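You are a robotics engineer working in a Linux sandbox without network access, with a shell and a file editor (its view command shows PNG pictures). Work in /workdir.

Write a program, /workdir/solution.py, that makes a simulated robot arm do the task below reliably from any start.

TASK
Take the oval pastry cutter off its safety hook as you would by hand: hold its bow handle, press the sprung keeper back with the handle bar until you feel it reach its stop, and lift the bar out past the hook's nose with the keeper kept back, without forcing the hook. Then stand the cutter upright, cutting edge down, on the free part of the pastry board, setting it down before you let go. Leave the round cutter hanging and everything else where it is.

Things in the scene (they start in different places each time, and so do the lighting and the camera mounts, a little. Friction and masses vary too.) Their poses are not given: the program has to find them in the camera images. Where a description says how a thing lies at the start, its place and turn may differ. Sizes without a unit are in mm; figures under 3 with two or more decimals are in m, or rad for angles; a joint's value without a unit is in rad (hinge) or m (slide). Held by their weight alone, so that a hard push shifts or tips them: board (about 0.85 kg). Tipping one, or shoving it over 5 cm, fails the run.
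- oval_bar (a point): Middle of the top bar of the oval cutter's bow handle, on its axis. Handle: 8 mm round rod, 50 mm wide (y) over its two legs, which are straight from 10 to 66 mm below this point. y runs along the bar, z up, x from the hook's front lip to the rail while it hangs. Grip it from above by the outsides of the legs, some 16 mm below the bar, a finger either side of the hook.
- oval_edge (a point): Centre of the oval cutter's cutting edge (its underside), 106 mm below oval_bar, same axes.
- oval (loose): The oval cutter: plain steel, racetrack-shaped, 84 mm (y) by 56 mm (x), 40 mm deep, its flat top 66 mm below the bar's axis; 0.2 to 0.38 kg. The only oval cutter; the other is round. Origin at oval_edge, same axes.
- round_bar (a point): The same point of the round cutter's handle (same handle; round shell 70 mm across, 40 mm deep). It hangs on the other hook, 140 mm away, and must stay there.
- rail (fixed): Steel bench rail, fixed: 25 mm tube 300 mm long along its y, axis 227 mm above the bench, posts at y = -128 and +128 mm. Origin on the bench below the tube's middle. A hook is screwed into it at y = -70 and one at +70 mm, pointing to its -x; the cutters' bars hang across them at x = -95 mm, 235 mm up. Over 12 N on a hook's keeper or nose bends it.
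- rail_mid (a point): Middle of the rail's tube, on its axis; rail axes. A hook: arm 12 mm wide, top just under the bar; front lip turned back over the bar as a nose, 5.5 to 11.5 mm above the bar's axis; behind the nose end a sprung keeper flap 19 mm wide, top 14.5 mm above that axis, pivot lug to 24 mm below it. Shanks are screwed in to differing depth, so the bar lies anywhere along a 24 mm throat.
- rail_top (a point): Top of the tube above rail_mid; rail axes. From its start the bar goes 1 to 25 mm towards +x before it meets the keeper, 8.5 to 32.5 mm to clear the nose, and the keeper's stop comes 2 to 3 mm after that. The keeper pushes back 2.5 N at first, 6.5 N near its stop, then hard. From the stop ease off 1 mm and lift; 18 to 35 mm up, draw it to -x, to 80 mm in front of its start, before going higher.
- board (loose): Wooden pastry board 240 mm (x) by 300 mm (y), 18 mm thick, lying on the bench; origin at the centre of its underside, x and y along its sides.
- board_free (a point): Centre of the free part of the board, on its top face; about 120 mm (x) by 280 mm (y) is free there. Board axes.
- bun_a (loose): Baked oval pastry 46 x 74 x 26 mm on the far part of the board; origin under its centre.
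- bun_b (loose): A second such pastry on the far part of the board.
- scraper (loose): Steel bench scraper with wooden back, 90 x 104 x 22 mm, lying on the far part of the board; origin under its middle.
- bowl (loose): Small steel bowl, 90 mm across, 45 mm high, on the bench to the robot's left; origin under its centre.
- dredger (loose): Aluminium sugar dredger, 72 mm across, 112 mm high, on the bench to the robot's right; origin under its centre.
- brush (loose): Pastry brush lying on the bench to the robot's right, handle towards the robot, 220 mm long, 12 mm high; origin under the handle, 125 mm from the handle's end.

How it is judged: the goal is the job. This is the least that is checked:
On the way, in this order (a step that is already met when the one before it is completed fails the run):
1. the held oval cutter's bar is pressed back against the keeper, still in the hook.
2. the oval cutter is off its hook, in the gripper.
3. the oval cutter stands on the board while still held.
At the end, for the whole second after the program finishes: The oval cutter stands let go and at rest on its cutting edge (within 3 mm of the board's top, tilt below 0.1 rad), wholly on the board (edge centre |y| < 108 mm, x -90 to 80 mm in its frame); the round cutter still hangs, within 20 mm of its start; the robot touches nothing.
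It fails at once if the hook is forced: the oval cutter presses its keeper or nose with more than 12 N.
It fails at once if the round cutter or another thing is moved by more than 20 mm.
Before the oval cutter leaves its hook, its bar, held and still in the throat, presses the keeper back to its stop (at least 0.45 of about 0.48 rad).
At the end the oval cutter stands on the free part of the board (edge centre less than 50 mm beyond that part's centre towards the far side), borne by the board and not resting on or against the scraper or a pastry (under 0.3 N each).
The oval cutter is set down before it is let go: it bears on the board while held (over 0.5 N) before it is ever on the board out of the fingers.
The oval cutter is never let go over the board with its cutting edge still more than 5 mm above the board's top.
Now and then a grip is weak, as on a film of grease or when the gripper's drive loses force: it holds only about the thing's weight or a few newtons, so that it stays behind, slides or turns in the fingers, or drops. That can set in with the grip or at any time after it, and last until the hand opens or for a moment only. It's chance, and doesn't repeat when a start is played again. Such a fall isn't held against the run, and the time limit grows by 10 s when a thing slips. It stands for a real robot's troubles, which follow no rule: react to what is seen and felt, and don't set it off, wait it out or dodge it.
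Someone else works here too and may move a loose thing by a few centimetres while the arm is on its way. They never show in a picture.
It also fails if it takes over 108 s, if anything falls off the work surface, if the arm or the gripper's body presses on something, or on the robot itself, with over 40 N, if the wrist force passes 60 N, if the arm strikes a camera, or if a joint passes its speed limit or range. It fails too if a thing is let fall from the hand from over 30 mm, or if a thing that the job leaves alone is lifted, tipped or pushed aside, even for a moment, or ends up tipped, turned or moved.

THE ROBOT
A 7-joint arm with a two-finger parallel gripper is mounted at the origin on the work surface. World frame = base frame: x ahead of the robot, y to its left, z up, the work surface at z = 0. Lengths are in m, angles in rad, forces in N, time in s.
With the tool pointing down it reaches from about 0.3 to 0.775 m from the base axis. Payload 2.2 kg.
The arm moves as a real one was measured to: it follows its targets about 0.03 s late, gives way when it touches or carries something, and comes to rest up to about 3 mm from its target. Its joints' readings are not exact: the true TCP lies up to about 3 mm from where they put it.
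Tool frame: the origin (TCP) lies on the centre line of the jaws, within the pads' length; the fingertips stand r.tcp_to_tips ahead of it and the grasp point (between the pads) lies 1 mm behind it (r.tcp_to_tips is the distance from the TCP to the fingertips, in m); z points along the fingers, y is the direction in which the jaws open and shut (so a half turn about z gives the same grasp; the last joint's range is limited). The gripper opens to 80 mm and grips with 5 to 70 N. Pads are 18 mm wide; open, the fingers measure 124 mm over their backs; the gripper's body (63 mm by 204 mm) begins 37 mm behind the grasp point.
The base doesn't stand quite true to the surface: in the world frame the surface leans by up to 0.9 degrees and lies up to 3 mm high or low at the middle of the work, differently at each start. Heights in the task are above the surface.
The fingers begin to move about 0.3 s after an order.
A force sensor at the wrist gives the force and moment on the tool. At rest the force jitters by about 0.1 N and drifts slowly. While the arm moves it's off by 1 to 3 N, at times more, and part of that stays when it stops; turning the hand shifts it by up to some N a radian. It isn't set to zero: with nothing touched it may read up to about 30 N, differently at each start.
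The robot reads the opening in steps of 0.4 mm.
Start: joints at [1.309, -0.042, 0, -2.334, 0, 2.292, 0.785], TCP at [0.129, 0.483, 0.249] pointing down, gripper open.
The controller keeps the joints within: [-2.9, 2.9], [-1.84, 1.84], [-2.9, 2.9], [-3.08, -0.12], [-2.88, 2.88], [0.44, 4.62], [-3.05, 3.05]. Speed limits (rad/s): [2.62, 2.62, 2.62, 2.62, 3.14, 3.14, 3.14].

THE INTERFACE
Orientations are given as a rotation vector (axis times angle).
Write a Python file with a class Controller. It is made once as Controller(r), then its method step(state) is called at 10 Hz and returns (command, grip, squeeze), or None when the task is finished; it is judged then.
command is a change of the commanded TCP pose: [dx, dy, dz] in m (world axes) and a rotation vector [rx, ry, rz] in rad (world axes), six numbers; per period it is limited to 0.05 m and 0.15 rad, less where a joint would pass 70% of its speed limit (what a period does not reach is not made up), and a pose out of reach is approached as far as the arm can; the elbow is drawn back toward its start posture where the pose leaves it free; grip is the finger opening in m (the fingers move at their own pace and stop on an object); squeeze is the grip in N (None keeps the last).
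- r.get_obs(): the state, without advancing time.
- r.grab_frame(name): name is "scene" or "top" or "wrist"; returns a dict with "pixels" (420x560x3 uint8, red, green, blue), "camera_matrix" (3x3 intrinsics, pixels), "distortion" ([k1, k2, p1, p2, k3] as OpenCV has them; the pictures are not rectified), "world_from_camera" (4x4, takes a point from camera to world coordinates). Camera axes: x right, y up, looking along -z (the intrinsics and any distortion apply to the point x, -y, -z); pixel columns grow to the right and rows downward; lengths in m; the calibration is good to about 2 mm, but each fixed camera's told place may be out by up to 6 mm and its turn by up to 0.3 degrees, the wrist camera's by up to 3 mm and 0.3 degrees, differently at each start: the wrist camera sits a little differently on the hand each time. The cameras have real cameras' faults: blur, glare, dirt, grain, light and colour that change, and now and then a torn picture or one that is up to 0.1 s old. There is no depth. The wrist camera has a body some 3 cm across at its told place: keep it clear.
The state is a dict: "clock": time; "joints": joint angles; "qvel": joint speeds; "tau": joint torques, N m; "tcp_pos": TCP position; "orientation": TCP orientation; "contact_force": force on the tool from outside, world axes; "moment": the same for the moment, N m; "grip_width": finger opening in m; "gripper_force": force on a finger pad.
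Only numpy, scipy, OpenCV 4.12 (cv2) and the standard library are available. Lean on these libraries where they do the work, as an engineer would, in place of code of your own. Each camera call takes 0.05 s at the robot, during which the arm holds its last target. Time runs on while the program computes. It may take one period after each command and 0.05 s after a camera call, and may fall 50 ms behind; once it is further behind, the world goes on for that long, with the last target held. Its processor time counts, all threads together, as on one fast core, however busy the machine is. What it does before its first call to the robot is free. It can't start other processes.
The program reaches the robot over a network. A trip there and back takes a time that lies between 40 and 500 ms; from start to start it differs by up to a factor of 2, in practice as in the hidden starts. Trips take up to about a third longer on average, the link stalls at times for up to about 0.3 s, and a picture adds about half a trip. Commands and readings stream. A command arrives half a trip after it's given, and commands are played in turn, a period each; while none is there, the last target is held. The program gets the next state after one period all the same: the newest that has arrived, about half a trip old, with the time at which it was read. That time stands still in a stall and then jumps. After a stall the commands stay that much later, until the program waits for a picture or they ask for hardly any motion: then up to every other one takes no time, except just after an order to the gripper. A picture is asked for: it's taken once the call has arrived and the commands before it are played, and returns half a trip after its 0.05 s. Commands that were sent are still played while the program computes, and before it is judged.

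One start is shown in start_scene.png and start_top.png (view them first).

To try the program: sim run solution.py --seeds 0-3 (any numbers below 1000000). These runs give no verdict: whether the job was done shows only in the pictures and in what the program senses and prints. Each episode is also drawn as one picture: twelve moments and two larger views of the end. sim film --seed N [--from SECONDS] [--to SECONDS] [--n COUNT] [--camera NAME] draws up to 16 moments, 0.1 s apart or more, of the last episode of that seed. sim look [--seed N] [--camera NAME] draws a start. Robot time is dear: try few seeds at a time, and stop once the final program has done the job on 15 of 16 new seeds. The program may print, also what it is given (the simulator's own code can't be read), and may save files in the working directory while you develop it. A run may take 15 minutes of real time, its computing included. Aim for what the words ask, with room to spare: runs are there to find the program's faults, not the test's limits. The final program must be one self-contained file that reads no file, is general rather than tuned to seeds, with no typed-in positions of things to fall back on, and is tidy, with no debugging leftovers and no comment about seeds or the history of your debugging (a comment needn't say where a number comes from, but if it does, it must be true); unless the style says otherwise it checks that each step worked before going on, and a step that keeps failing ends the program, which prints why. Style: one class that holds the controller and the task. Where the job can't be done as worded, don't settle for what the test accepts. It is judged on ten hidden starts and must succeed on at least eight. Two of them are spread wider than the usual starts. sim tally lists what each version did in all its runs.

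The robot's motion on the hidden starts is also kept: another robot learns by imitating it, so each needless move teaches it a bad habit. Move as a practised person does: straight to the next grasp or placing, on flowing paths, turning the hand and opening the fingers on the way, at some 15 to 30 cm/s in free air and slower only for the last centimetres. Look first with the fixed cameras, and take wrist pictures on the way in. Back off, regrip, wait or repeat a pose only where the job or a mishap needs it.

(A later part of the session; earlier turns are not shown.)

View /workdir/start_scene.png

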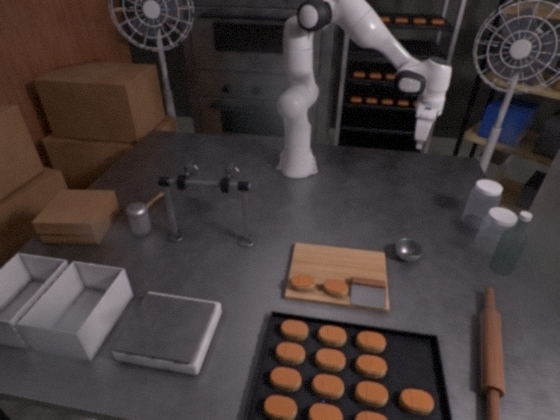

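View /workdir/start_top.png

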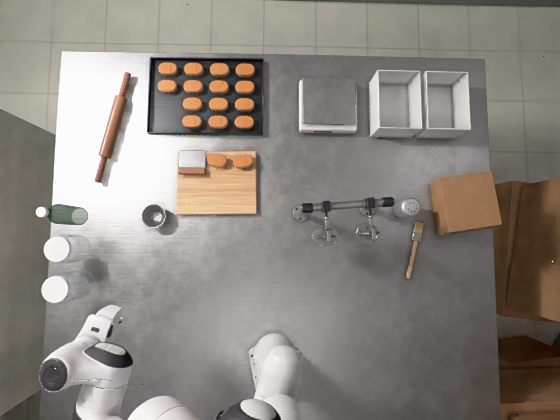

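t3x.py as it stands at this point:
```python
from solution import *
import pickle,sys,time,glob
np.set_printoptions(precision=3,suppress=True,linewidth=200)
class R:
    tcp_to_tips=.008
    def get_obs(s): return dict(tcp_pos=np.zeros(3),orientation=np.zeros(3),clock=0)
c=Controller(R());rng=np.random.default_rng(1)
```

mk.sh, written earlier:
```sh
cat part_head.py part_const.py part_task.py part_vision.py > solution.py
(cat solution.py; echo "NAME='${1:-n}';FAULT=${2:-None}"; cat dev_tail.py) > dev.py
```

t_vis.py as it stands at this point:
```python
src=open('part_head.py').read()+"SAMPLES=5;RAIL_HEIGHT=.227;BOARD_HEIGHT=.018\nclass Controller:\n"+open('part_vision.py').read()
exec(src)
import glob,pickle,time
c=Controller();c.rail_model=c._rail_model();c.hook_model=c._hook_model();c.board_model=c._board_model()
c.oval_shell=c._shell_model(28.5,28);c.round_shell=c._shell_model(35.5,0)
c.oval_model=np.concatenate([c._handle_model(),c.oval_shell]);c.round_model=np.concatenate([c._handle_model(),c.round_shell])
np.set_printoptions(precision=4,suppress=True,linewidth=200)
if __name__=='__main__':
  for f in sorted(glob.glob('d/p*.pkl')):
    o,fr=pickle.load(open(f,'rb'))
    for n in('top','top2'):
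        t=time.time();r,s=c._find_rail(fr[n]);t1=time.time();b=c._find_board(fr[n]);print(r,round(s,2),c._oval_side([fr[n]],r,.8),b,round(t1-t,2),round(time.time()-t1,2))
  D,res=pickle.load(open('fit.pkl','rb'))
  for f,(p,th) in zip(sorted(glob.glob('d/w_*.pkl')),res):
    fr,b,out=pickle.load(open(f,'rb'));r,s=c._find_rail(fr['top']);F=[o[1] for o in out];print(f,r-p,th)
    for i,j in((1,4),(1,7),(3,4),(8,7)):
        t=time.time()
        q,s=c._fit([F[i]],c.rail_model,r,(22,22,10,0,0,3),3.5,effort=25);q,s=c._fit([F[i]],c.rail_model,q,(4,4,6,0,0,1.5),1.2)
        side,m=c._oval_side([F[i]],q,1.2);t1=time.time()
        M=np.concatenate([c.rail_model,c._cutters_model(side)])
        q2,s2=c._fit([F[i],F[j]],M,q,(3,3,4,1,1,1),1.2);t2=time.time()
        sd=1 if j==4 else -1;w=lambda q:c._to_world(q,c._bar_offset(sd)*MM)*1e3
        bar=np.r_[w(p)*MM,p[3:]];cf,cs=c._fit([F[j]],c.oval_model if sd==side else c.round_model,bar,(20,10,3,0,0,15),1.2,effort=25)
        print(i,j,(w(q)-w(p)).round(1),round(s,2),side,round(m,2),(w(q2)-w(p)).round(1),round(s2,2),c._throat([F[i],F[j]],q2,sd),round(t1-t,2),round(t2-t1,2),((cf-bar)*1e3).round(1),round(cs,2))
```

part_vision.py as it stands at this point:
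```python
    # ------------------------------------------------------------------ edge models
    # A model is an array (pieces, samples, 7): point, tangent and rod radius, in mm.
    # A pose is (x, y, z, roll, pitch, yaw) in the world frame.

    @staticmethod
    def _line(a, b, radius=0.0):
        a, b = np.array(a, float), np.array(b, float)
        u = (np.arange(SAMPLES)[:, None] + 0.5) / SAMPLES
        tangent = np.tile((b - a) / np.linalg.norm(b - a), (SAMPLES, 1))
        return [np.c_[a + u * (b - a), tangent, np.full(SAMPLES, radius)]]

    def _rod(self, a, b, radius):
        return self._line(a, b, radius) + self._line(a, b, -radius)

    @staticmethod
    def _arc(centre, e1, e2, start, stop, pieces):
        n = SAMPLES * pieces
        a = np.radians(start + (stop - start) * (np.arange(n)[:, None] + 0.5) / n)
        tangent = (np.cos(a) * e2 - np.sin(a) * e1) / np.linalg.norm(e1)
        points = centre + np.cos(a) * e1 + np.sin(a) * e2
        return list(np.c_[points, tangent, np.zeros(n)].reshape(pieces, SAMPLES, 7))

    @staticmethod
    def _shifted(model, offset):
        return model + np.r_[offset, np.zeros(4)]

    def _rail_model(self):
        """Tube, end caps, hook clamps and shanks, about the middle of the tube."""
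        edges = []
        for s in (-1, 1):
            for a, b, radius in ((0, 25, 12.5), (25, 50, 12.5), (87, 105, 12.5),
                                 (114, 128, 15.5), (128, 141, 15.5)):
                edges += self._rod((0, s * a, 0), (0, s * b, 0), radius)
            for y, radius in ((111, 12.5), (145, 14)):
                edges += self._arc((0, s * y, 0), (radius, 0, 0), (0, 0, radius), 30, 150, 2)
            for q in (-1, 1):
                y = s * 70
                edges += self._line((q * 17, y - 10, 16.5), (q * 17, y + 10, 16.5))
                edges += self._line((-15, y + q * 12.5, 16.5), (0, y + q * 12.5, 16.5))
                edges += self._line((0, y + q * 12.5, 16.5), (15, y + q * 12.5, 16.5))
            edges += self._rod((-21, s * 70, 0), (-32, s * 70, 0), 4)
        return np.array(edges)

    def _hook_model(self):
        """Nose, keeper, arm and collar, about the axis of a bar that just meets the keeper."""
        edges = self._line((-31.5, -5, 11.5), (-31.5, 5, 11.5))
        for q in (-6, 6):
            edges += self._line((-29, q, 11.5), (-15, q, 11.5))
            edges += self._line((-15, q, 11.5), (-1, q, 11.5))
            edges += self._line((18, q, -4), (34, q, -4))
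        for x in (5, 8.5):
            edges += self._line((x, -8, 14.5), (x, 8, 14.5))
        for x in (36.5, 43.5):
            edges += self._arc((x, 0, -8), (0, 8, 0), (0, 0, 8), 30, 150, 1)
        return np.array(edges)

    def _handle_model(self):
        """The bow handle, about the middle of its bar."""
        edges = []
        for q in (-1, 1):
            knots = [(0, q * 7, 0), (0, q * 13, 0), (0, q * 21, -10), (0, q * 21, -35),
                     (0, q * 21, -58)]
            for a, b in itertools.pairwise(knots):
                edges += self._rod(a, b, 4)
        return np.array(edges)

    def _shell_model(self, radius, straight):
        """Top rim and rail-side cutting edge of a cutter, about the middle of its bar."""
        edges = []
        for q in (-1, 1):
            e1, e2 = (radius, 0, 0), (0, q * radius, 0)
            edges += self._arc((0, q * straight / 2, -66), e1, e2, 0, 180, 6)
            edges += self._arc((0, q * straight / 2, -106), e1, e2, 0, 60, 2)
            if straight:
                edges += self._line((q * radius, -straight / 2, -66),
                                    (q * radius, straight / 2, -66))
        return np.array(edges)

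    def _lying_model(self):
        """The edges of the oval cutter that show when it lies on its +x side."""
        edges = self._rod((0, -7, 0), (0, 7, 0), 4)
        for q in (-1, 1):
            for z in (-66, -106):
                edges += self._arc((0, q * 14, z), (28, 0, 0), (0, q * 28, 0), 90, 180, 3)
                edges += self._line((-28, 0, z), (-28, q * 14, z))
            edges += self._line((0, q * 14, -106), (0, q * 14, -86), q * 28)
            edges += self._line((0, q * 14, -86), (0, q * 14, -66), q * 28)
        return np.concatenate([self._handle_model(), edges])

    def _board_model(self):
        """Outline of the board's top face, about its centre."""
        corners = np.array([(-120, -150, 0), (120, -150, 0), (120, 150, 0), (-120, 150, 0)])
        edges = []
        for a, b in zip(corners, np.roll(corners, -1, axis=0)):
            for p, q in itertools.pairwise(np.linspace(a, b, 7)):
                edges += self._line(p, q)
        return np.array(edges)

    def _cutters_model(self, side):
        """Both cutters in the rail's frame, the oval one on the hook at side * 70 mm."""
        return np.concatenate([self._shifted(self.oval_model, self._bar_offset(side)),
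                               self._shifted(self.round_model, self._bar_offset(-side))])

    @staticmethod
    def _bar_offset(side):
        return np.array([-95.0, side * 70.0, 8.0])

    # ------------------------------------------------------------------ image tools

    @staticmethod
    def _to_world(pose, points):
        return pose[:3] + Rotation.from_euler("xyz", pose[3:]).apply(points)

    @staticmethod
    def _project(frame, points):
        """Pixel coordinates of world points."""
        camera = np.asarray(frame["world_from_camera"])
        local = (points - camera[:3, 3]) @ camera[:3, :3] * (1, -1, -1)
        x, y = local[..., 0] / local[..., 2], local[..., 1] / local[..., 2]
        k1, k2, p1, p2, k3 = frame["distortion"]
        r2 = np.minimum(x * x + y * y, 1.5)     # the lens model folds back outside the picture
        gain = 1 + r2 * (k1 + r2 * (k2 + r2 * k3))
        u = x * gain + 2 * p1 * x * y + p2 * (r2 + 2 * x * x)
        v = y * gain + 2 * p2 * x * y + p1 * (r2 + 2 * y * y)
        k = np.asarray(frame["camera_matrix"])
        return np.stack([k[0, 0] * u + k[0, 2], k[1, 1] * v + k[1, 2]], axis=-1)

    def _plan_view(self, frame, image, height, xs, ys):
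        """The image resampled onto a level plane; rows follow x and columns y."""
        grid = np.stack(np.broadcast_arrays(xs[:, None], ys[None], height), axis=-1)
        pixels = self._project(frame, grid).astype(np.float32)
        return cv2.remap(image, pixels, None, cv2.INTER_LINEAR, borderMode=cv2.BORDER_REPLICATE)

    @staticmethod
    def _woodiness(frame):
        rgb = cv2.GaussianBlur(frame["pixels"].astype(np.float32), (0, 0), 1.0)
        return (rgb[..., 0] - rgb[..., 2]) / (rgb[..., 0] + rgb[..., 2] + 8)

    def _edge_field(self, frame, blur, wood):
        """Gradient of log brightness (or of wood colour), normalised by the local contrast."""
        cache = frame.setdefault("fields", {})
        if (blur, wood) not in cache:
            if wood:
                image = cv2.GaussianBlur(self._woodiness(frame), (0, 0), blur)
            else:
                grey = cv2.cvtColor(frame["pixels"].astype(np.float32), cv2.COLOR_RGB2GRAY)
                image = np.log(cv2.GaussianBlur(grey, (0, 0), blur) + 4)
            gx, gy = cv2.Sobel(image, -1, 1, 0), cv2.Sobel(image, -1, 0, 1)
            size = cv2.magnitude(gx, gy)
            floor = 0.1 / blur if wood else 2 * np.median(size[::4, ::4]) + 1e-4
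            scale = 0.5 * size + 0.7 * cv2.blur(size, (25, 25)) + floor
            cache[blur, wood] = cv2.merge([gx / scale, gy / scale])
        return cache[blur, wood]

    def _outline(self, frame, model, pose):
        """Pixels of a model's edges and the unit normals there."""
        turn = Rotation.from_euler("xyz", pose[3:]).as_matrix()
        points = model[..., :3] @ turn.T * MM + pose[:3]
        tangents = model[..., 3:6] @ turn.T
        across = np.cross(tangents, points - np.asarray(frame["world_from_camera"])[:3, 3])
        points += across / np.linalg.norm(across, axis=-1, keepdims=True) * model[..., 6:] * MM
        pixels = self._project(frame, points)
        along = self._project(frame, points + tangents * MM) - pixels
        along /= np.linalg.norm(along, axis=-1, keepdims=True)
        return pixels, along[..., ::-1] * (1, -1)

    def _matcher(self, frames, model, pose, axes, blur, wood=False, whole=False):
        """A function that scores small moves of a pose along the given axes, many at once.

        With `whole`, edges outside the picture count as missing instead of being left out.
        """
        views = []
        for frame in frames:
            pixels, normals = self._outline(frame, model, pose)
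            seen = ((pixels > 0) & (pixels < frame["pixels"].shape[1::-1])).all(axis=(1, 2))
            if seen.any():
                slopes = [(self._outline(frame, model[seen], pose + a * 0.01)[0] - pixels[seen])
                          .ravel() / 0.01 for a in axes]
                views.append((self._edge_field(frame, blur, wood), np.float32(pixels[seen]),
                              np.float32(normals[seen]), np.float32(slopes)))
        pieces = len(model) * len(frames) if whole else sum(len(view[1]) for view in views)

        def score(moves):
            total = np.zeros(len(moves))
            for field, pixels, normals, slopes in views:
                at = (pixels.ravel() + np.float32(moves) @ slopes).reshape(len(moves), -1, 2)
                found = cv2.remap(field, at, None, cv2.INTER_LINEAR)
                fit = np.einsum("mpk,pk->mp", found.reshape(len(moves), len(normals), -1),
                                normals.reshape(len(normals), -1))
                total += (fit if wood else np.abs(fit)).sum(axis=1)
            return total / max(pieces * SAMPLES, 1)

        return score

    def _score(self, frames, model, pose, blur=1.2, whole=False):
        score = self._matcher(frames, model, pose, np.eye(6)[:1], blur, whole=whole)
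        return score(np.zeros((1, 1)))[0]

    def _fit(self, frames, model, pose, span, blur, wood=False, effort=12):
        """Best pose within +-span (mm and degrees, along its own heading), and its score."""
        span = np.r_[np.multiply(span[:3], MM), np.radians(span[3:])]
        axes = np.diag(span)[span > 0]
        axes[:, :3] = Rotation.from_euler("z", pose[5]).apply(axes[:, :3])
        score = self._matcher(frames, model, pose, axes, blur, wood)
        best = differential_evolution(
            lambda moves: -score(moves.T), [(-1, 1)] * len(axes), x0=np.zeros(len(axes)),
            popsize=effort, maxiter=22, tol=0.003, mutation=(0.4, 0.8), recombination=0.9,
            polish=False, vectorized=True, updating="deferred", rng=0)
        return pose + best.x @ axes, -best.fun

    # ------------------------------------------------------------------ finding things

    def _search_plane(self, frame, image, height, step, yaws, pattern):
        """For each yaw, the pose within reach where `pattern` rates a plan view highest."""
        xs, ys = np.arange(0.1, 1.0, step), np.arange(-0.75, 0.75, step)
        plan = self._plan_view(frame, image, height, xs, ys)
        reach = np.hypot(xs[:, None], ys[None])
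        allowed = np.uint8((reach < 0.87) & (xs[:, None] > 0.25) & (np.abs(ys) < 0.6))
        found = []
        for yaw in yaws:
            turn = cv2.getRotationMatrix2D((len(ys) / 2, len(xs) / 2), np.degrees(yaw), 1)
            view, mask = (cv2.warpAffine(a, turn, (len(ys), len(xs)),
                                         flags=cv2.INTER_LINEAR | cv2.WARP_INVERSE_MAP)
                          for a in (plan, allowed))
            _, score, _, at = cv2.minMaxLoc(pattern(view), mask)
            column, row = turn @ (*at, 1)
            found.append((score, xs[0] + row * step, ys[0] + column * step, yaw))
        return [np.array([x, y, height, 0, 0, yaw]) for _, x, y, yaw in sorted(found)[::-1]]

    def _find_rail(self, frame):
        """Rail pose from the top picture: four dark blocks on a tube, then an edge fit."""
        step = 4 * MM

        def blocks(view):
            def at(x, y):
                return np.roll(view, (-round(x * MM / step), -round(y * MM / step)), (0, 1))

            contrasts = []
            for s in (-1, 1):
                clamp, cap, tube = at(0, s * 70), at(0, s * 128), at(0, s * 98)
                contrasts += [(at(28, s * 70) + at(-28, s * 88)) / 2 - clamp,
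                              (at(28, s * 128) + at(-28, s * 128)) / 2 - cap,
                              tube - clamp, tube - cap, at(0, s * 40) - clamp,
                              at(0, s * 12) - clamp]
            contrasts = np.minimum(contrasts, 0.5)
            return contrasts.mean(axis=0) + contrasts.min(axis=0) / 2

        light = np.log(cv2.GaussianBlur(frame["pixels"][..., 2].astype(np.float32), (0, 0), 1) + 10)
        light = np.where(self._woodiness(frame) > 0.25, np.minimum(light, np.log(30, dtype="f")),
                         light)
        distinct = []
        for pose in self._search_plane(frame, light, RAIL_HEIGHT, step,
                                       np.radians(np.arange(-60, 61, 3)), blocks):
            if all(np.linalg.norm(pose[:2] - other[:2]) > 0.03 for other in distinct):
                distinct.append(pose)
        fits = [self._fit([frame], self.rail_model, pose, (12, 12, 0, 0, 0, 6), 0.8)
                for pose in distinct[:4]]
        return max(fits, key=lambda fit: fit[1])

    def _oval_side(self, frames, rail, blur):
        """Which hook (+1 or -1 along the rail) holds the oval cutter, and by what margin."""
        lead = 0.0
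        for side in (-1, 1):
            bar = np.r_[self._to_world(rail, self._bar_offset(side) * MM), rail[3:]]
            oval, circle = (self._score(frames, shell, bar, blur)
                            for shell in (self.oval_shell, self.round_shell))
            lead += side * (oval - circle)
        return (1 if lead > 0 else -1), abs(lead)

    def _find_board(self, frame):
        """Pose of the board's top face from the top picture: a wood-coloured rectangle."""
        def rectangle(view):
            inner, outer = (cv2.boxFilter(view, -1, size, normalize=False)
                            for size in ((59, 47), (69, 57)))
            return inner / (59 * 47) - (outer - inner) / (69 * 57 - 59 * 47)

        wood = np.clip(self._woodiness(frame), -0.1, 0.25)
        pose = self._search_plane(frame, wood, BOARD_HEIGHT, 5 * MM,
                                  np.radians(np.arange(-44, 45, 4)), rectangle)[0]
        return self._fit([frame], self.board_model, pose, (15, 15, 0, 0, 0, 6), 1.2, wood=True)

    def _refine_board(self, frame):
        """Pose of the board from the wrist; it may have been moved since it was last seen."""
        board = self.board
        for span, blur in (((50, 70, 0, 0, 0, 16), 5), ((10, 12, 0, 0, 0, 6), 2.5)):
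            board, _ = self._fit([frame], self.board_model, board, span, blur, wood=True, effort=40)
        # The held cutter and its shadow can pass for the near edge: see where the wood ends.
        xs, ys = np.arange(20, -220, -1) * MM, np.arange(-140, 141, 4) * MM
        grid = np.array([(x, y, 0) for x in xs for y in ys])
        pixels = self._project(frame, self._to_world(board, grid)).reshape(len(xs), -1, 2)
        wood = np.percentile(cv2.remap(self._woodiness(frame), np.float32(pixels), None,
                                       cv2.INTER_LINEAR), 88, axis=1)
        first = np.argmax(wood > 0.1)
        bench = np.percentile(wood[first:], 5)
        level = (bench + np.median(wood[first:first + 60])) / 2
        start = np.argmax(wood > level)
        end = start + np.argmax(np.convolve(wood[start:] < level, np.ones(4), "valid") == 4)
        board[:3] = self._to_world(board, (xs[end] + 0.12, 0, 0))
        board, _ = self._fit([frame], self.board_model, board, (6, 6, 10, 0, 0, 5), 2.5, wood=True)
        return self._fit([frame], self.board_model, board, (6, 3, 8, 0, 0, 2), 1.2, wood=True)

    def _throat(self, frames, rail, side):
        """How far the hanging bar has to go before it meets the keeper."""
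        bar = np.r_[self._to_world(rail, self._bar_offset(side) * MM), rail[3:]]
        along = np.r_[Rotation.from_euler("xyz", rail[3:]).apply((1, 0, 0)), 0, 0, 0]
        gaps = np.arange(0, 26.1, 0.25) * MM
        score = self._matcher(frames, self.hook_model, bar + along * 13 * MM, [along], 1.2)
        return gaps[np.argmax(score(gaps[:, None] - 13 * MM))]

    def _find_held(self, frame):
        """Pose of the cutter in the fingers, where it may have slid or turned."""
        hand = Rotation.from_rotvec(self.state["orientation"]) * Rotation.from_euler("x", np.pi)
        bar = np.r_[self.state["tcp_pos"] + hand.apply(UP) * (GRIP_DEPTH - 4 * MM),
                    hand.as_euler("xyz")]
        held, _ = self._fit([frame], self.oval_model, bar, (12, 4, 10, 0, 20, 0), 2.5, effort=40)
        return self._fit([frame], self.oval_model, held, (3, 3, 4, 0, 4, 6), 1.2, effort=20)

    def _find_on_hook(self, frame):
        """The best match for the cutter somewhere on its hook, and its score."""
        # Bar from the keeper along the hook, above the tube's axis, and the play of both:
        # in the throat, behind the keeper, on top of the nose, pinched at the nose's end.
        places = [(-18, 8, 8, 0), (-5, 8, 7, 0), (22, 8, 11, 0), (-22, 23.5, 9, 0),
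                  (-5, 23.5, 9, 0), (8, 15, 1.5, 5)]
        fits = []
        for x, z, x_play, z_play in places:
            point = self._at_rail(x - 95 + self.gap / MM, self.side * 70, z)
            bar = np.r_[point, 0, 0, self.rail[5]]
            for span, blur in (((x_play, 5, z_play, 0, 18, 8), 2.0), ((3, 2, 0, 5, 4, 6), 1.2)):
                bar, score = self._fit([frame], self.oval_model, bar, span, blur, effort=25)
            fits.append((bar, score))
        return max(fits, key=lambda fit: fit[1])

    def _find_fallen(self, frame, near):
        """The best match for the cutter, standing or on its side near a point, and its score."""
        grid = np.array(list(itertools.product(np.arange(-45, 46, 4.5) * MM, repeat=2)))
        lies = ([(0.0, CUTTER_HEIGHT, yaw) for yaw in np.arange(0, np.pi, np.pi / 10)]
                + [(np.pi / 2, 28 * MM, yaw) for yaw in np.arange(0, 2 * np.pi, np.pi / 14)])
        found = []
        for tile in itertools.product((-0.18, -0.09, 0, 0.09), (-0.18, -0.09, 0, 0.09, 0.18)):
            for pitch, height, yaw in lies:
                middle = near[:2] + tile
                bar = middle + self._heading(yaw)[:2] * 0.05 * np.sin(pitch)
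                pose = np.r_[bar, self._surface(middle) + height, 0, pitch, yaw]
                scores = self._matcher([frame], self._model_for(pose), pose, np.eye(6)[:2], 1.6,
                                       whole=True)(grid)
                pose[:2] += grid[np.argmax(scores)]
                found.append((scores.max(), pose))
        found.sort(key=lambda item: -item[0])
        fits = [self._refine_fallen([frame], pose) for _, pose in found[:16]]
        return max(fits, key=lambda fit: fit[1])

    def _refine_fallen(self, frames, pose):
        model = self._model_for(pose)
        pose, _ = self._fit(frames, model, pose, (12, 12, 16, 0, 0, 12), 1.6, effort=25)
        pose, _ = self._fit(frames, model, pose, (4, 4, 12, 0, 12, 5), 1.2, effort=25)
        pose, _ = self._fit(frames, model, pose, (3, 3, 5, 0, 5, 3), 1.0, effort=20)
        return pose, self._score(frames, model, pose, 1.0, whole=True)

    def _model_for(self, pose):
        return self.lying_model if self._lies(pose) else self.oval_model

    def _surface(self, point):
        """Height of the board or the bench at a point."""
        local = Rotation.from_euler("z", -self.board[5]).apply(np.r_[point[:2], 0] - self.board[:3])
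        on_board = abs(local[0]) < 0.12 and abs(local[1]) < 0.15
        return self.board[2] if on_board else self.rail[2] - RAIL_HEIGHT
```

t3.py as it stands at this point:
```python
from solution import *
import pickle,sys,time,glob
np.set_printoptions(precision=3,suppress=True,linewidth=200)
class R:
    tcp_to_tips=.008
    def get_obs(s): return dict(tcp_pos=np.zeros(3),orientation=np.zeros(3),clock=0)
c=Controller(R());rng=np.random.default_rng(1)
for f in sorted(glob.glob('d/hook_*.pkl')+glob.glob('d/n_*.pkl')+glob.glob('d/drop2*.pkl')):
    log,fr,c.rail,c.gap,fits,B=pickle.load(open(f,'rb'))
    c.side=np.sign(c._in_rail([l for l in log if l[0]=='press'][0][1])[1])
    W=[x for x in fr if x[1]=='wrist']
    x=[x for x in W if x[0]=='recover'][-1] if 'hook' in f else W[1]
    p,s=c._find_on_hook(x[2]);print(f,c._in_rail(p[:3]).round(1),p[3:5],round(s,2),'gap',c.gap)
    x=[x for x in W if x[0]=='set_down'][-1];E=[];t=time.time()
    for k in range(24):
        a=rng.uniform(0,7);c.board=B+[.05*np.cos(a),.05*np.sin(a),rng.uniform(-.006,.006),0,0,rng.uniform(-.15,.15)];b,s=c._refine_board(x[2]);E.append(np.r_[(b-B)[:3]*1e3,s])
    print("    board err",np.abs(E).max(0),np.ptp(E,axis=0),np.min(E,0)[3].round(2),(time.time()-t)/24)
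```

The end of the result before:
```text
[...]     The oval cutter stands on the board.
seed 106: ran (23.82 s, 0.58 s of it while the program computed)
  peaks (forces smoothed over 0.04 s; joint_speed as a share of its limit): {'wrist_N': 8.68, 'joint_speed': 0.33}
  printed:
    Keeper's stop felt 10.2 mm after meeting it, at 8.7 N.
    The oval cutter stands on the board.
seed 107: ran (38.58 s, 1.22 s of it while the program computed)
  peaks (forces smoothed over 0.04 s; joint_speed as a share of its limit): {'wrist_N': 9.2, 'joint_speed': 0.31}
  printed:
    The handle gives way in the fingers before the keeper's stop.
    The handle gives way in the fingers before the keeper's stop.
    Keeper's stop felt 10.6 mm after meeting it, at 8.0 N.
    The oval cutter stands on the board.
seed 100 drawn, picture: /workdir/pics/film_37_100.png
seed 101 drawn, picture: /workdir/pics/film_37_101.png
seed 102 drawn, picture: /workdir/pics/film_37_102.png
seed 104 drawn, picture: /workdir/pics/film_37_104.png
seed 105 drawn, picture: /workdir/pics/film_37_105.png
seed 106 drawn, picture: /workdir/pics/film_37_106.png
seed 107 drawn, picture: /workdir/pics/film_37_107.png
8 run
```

```bash
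cd /workdir; sim film --seed 107 --from 7 --to 28 --n 16 --camera wrist; sim film --seed 105 --from 7 --to 16 --n 16 --camera wrist; sim run dev.py --seeds 103; python3 - <<'E'
from t3x import *
import os
f=max(glob.glob('d/n_*.pkl'),key=os.path.getmtime);log,fr,*_=pickle.load(open(f,'rb'))
for x in fr: print(c._find_rail(x[2]),c._find_board(x[2]))
cv2.imwrite('pics/T.png',cv2.resize(fr[0][2]['pixels'][...,::-1],None,fx=2.5,fy=2.5))
E
```

View /workdir/pics/T.png

```text
picture: /workdir/pics/part_2_107.png
picture: /workdir/pics/part_3_105.png
seed 103: ran (3.45 s, 0.93 s of it while the program computed)
  peaks (forces smoothed over 0.04 s; joint_speed as a share of its limit): {'wrist_N': 0.02, 'joint_speed': 0.0}
  printed:
    Giving up: cannot find the rail and the board in the top picture
    d/n_566_-305.pkl gap 0.0 side 0 {'x': 1}
    app:0.23 app:0.96 app:0.45 app:0.42 app:0.38 app:0.23 app:0.96 app:0.45 app:0.42 app:0.38 app:0.23 app:0.96 app:0.45 app:0.42 app:0.38 app:0.23
1 run
(array([ 0.567, -0.305,  0.227,  0.   ,  0.   , -0.394]), np.float64(0.959688360040838)) (array([ 0.549, -0.614,  0.018,  0.   ,  0.   ,  0.192]), np.float64(0.22790691057840984))
(array([ 0.567, -0.305,  0.227,  0.   ,  0.   , -0.394]), np.float64(0.960532587224787)) (array([ 0.549, -0.614,  0.018,  0.   ,  0.   ,  0.192]), np.float64(0.2277891953786214))
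(array([ 0.567, -0.305,  0.227,  0.   ,  0.   , -0.394]), np.float64(0.9607196461070667)) (array([ 0.55 , -0.614,  0.018,  0.   ,  0.   ,  0.192]), np.float64(0.2278269131978353))
(array([ 0.567, -0.305,  0.227,  0.   ,  0.   , -0.393]), np.float64(0.9602576515891336)) (array([ 0.549, -0.614,  0.018,  0.   ,  0.   ,  0.193]), np.float64(0.22802635828653972))
```

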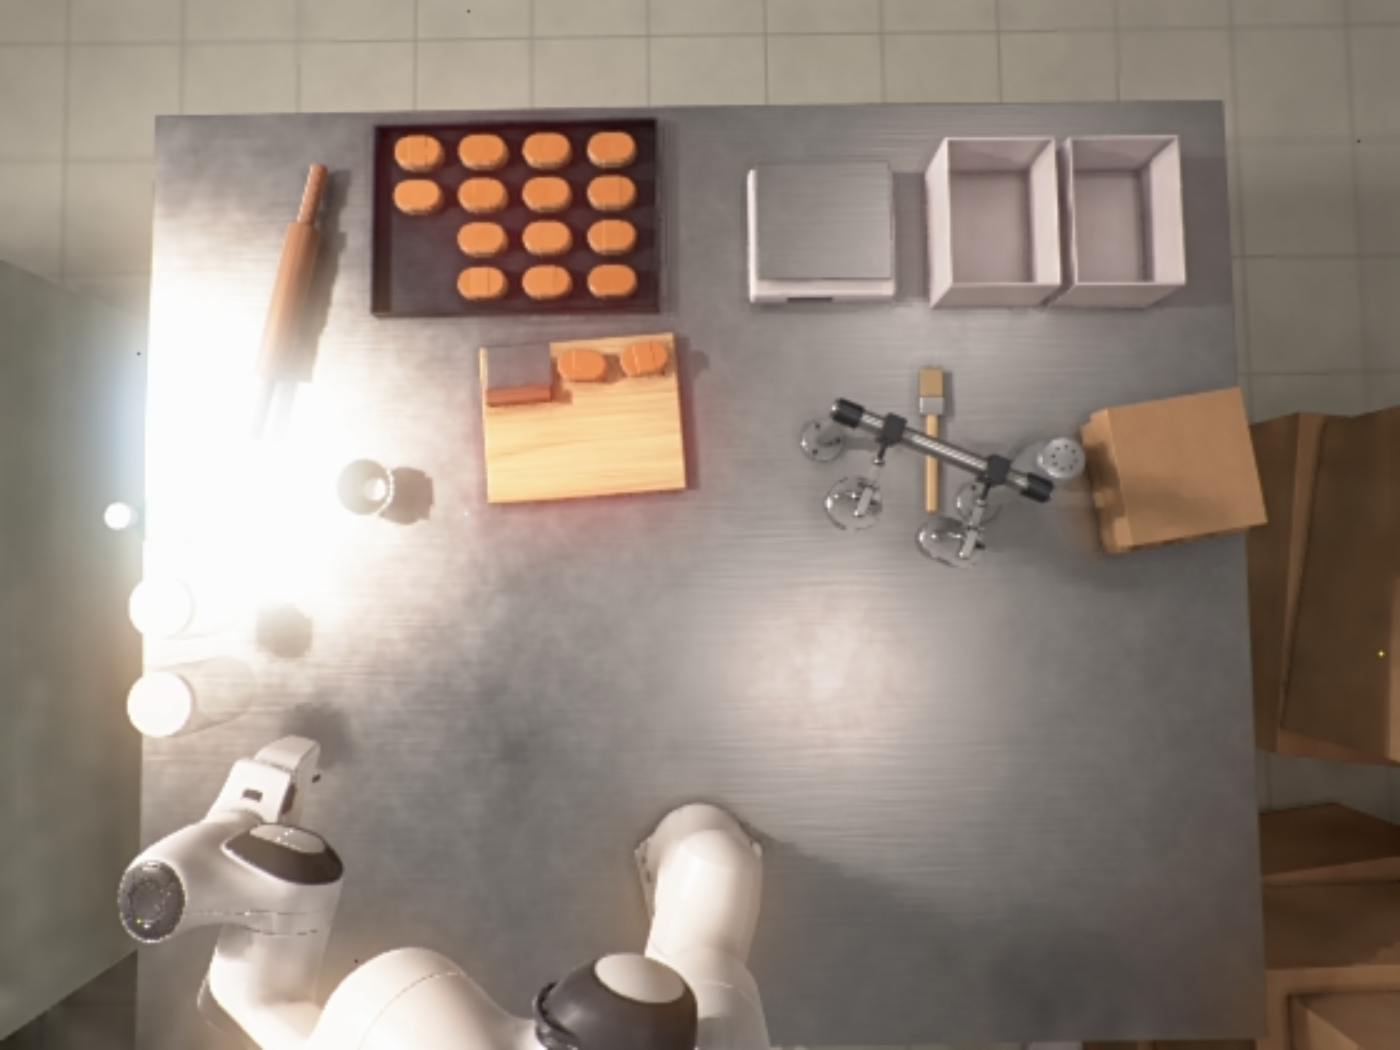

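```bash
cd /workdir; python3 - <<'E'
s=open('part_vision.py').read()
def rep(a,b):
    global s
    assert a in s,a
    s=s.replace(a,b)
rep("/ (rgb[..., 0] + rgb[..., 2] + 8)","/ (np.minimum(rgb[..., 0] + rgb[..., 2], 280) + 8)")
rep('''"""For each yaw, the pose within reach where `pattern` rates a plan view highest."""''','''"""A few distinct poses within reach where `pattern` rates a turned plan view highest."""''')
rep('''            _, score, _, at = cv2.minMaxLoc(pattern(view), mask)
            column, row = turn @ (*at, 1)
            found.append((score, xs[0] + row * step, ys[0] + column * step, yaw))
        return [np.array([x, y, height, 0, 0, yaw]) for _, x, y, yaw in sorted(found)[::-1]]
''','''            rating = pattern(view)
            for _ in range(3):
                _, score, _, at = cv2.minMaxLoc(rating, mask)
                cv2.circle(mask, at, round(0.1 / step), 0, -1)
                column, row = turn @ (*at, 1)
                found.append((score, xs[0] + row * step, ys[0] + column * step, yaw))
        poses = []
        for _, x, y, yaw in sorted(found, reverse=True):
            if all(np.hypot(x - pose[0], y - pose[1]) > 0.05 for pose in poses):
                poses.append(np.array([x, y, height, 0, 0, yaw]))
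        return poses[:5]
''')
a=s.index("        distinct = []"); b=s.index("        return max(fits",a)
s=s[:a]+'''        yaws = np.radians(np.arange(-60, 61, 3))
        fits = [self._fit([frame], self.rail_model, pose, (12, 12, 0, 0, 0, 6), 0.8)
                for pose in self._search_plane(frame, light, RAIL_HEIGHT, step, yaws, blocks)]
'''+s[b:]
a=s.index("        pose = self._search_plane(frame, wood"); b=s.index("    def _refine_board")
s=s[:a]+'''        yaws = np.radians(np.arange(-44, 45, 4))
        fits = [self._fit([frame], self.board_model, pose, (20, 20, 0, 0, 0, 8), 1.2, wood=True,
                          effort=20)
                for pose in self._search_plane(frame, wood, BOARD_HEIGHT, 5 * MM, yaws, rectangle)]
        return max(fits, key=lambda fit: fit[1])

'''+s[b:]
open('part_vision.py','w').write(s)
E
sh mk.sh; cat > t5.py <<'E'
from t3x import *
seen=set()
for f in sorted(glob.glob('d/*.pkl')):
    d=pickle.load(open(f,'rb'))
    fr=d[1]['top'] if f.startswith('d/p') else d[0]['top'] if f.startswith('d/w') else d[1][0][2]
    key=tuple(np.round(fr['world_from_camera'][:3,3],4))
    if key in seen: continue
    seen.add(key); r0,s0=c._find_rail(fr); b0,t0=c._find_board(fr); o=[]
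    for gain,cast in((1.5,(1,1,1)),(2,(1,1,1)),(.3,(1,1,1)),(1,(1.12,1,.85)),(1,(.88,1,1.15))):
        g={k:v for k,v in fr.items() if k!='fields'};g['pixels']=np.clip(fr['pixels']*gain*np.array(cast)+rng.normal(0,2,fr['pixels'].shape),0,255).astype(np.uint8)
        r,s=c._find_rail(g);b,t=c._find_board(g);o.append('%3.0f/%.2f %3.0f/%.2f'%(np.linalg.norm((r-r0)[:2])*1e3,s,np.linalg.norm((b-b0)[:2])*1e3,t))
    print(r0[[0,1,5]],'%.2f'%s0,b0[[0,1,5]],'%.2f'%t0,' | '.join(o))
E
OMP_NUM_THREADS=1 python3 t5.py;  OMP_NUM_THREADS=1 python3 - <<'E'
from t3x import *
for f in sorted(glob.glob('d/hook_*.pkl')+glob.glob('d/n_*.pkl')+glob.glob('d/drop2*.pkl')):
    log,fr,c.rail,c.gap,fits,B=pickle.load(open(f,'rb'))
    X=[x for x in fr if x[0]=='set_down']
    if not X: continue
    o=[]
    for gain,cast in((1,(1,1,1)),(1.8,(1,1,1)),(.4,(1,1,1)),(1,(1.15,1,.82)),(1,(.88,1,1.15))):
        g=dict(X[-1][2]);g['pixels']=np.clip(g['pixels']*gain*np.array(cast),0,255).astype(np.uint8)
        a=rng.uniform(0,7);c.board=B+[.04*np.cos(a),.04*np.sin(a),0,0,0,.1];b,s=c._refine_board(g);o.append('%4.1f/%.2f'%(np.linalg.norm((b-B)[:3])*1e3,s))
    print(f,o)
E
```

View /workdir/pics/part_2_107.png

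View /workdir/pics/part_3_105.png

```text
[0.585 0.233 0.3  ] 1.06 [ 0.598 -0.253 -0.046] 0.96   0/1.06   1/1.02 |   1/0.78 354/0.38 |   0/0.98   0/0.94 |   0/1.04   1/0.95 |   0/1.04   0/0.96
[ 0.606  0.132 -0.658] 0.91 [ 0.612 -0.273 -0.14 ] 0.98 601/0.53 162/0.34 |   0/0.81   4/1.00 |   0/0.87   1/0.83 |   0/0.90   2/0.97 |   0/0.90   2/0.88
[ 0.677  0.191 -0.18 ] 0.94 [ 0.577 -0.186  0.142] 1.02   0/0.95   0/1.05 | 174/0.43 374/0.29 |   0/0.88   1/0.97 |   0/0.94   0/1.02 |   0/0.93   1/1.01
[ 0.684 -0.229  0.222] 0.98 [0.641 0.203 0.175] 0.95   0/1.04   8/0.62 | 192/0.36   5/0.90 |   0/0.96   2/0.87 |   0/0.98   2/0.92 |   0/0.98   3/0.89
[ 0.483 -0.168 -0.147] 1.03 [0.494 0.18  0.142] 0.97   0/1.03   2/1.02 |   0/1.00 326/0.37 |   0/0.95   0/0.94 |   0/1.02   0/0.94 |   0/1.02   0/0.98
[ 0.543  0.262 -0.359] 0.85 [ 0.514 -0.087  0.096] 0.92   0/0.86   0/0.95 | 288/0.48 112/0.29 |   0/0.78   1/0.88 |   0/0.84   0/0.91 |   0/0.84   0/0.91
[0.571 0.291 0.262] 0.96 [ 0.562 -0.172 -0.172] 0.97   0/0.97   1/1.04 | 395/0.42 329/0.40 |   0/0.93   0/0.94 |   0/0.96   0/0.96 |   0/0.96   0/0.97
[ 0.638 -0.263  0.33 ] 0.91 [ 0.628  0.289 -0.029] 0.99   0/0.90  35/0.36 | 443/0.37  72/0.54 |   0/0.85   3/0.89 |   0/0.91   0/0.94 |   0/0.90   2/0.98
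[ 0.51   0.15  -0.456] 1.09 [ 0.52  -0.296 -0.056] 0.97   0/1.09   2/1.01 | 313/0.49 207/0.35 |   0/1.03   0/0.95 |   0/1.08   0/0.96 |   0/1.08   0/0.97
[ 0.586 -0.039  0.448] 0.96 [ 0.646  0.271 -0.201] 0.89   0/0.96   1/0.93 |   1/0.78 171/0.39 |   0/0.90   1/0.86 |   0/0.95   1/0.86 |   0/0.95   1/0.84
[ 0.604 -0.142 -0.006] 1.06 [ 0.59   0.313 -0.139] 0.92   0/1.08   1/0.90 | 199/0.41 236/0.40 |   0/1.00   1/0.87 |   0/1.05   1/0.87 |   0/1.05   2/0.96
[ 0.637 -0.114  0.633] 0.97 [0.596 0.205 0.1  ] 0.94   0/0.98   5/0.86 | 315/0.50 201/0.25 |   0/0.92   1/0.87 |   0/0.97   1/0.89 |   0/0.97   2/0.94
[ 0.472 -0.115  0.049] 1.02 [ 0.521  0.259 -0.118] 0.89   0/1.03   4/0.84 |   0/1.00 841/0.37 |   0/0.94   1/0.84 |   0/1.01  13/0.66 |   0/1.01   1/0.89
[0.546 0.324 0.352] 0.91 [ 0.567 -0.134 -0.126] 1.01 299/0.47   1/1.04 | 221/0.50 462/0.40 |   0/0.83   0/0.96 |   0/0.89   0/0.98 | 248/0.45   1/1.00
[ 0.567 -0.305 -0.394] 0.96 [0.65  0.173 0.14 ] 0.72   0/0.99 160/0.53 | 198/0.41   8/0.72 |   0/0.91   4/0.63 |   0/0.95 798/0.23 |   0/0.95   2/0.70
[ 0.645 -0.215  0.266] 1.03 [ 0.609  0.204 -0.184] 0.90   0/1.05   6/0.56 | 196/0.42   5/0.83 |   0/0.98   1/0.81 |   0/1.03   2/0.91 |   0/1.03   3/0.84
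[ 0.688  0.055 -0.48 ] 0.82 [ 0.608 -0.272 -0.058] 0.94   0/0.81   1/1.01 |   2/0.73 696/0.36 |   0/0.79   1/0.92 |   0/0.82   0/0.93 |   0/0.82   0/0.94
d/drop2_584_241.pkl [' 0.2/0.92', ' 0.9/0.96', ' 0.2/0.91', ' 0.1/0.88', ' 0.1/0.93']
d/drop2_610_135.pkl [' 0.1/0.97', ' 0.6/0.98', ' 0.1/0.96', ' 0.1/0.95', ' 0.1/0.97']
d/drop2_675_195.pkl [' 0.2/0.98', ' 1.0/0.94', ' 0.2/0.96', ' 0.2/0.99', ' 0.2/0.97']
d/drop2_680_-230.pkl [' 0.1/0.92', ' 0.7/0.90', ' 0.1/0.91', ' 0.2/0.92', ' 0.1/0.92']
d/hook_511_152.pkl [' 0.5/0.92', ' 1.2/0.92', ' 0.4/0.91', ' 0.3/0.92', ' 0.4/0.90']
d/hook_579_-43.pkl [' 0.1/0.87', ' 0.8/0.87', ' 0.3/0.87', ' 0.0/0.85', ' 0.1/0.87']
d/hook_608_-143.pkl [' 0.1/0.96', ' 0.5/0.98', ' 0.6/0.89', ' 0.1/1.02', ' 0.2/0.90']
d/hook_639_-119.pkl [' 0.1/0.95', ' 0.3/0.97', ' 0.1/0.94', ' 0.2/0.94', ' 0.1/0.95']
d/n_473_-108.pkl [' 0.1/0.95', ' 0.1/0.98', ' 0.2/0.94', ' 0.1/0.94', ' 0.1/0.95']
d/n_545_326.pkl [' 0.3/0.98', ' 0.6/0.96', ' 0.1/0.96', ' 0.2/0.96', ' 0.0/0.97']
d/n_652_-214.pkl ['46.0/0.90', '46.2/0.91', '45.6/0.85', '45.4/0.92', '46.1/0.88']
d/n_687_58.pkl [' 0.4/0.89', ' 0.4/0.93', ' 0.3/0.88', ' 0.1/0.85', ' 0.3/0.90']
```

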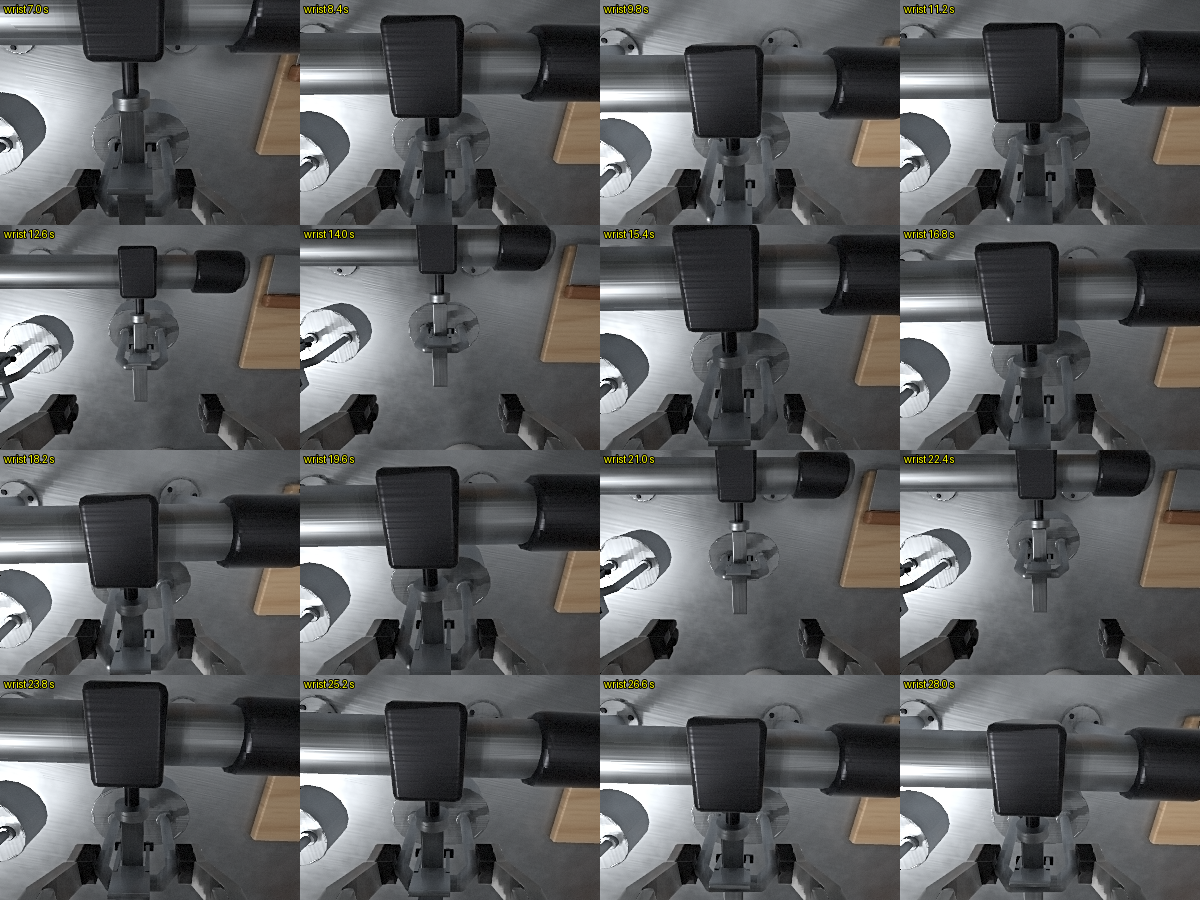

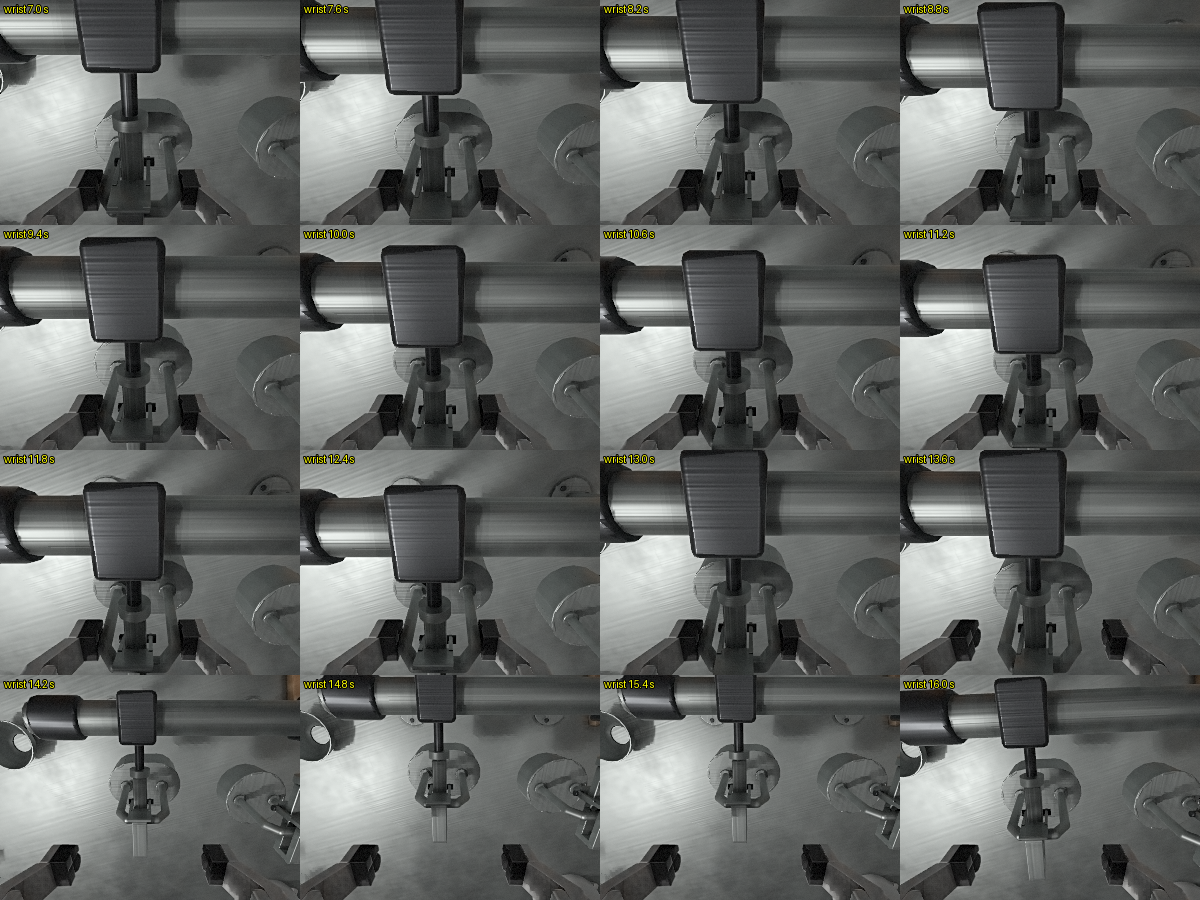

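```bash
cd /workdir; cat > t6.py <<'E'
from t3x import *
L=[]
for f,gain in(('d/drop2_610_135.pkl',1.5),('d/n_545_326.pkl',1.5),('d/n_566_-305.pkl',1.),('d/e_64_-26.pkl',1.5)):
    fr=pickle.load(open(f,'rb'))[1][0][2]; g={k:v for k,v in fr.items() if k!='fields'};g['pixels']=np.clip(fr['pixels']*gain,0,255).astype(np.uint8)
    w=cv2.cvtColor(np.clip(c._woodiness(g)*500+50,0,255).astype(np.uint8),cv2.COLOR_GRAY2BGR)
    b,s=c._find_board(g);im=g['pixels'][...,::-1].copy()
    for u in c._outline(g,c.board_model,b)[0].reshape(-1,2): w[int(u[1]),int(u[0])]=(0,0,255)
    L.append(cv2.resize(np.vstack([im[100:260,100:400],w[100:260,100:400]]),None,fx=1.7,fy=1.7))
cv2.imwrite('pics/T.png',np.hstack(L))
E
python3 t6.py
```

View /workdir/pics/T.png

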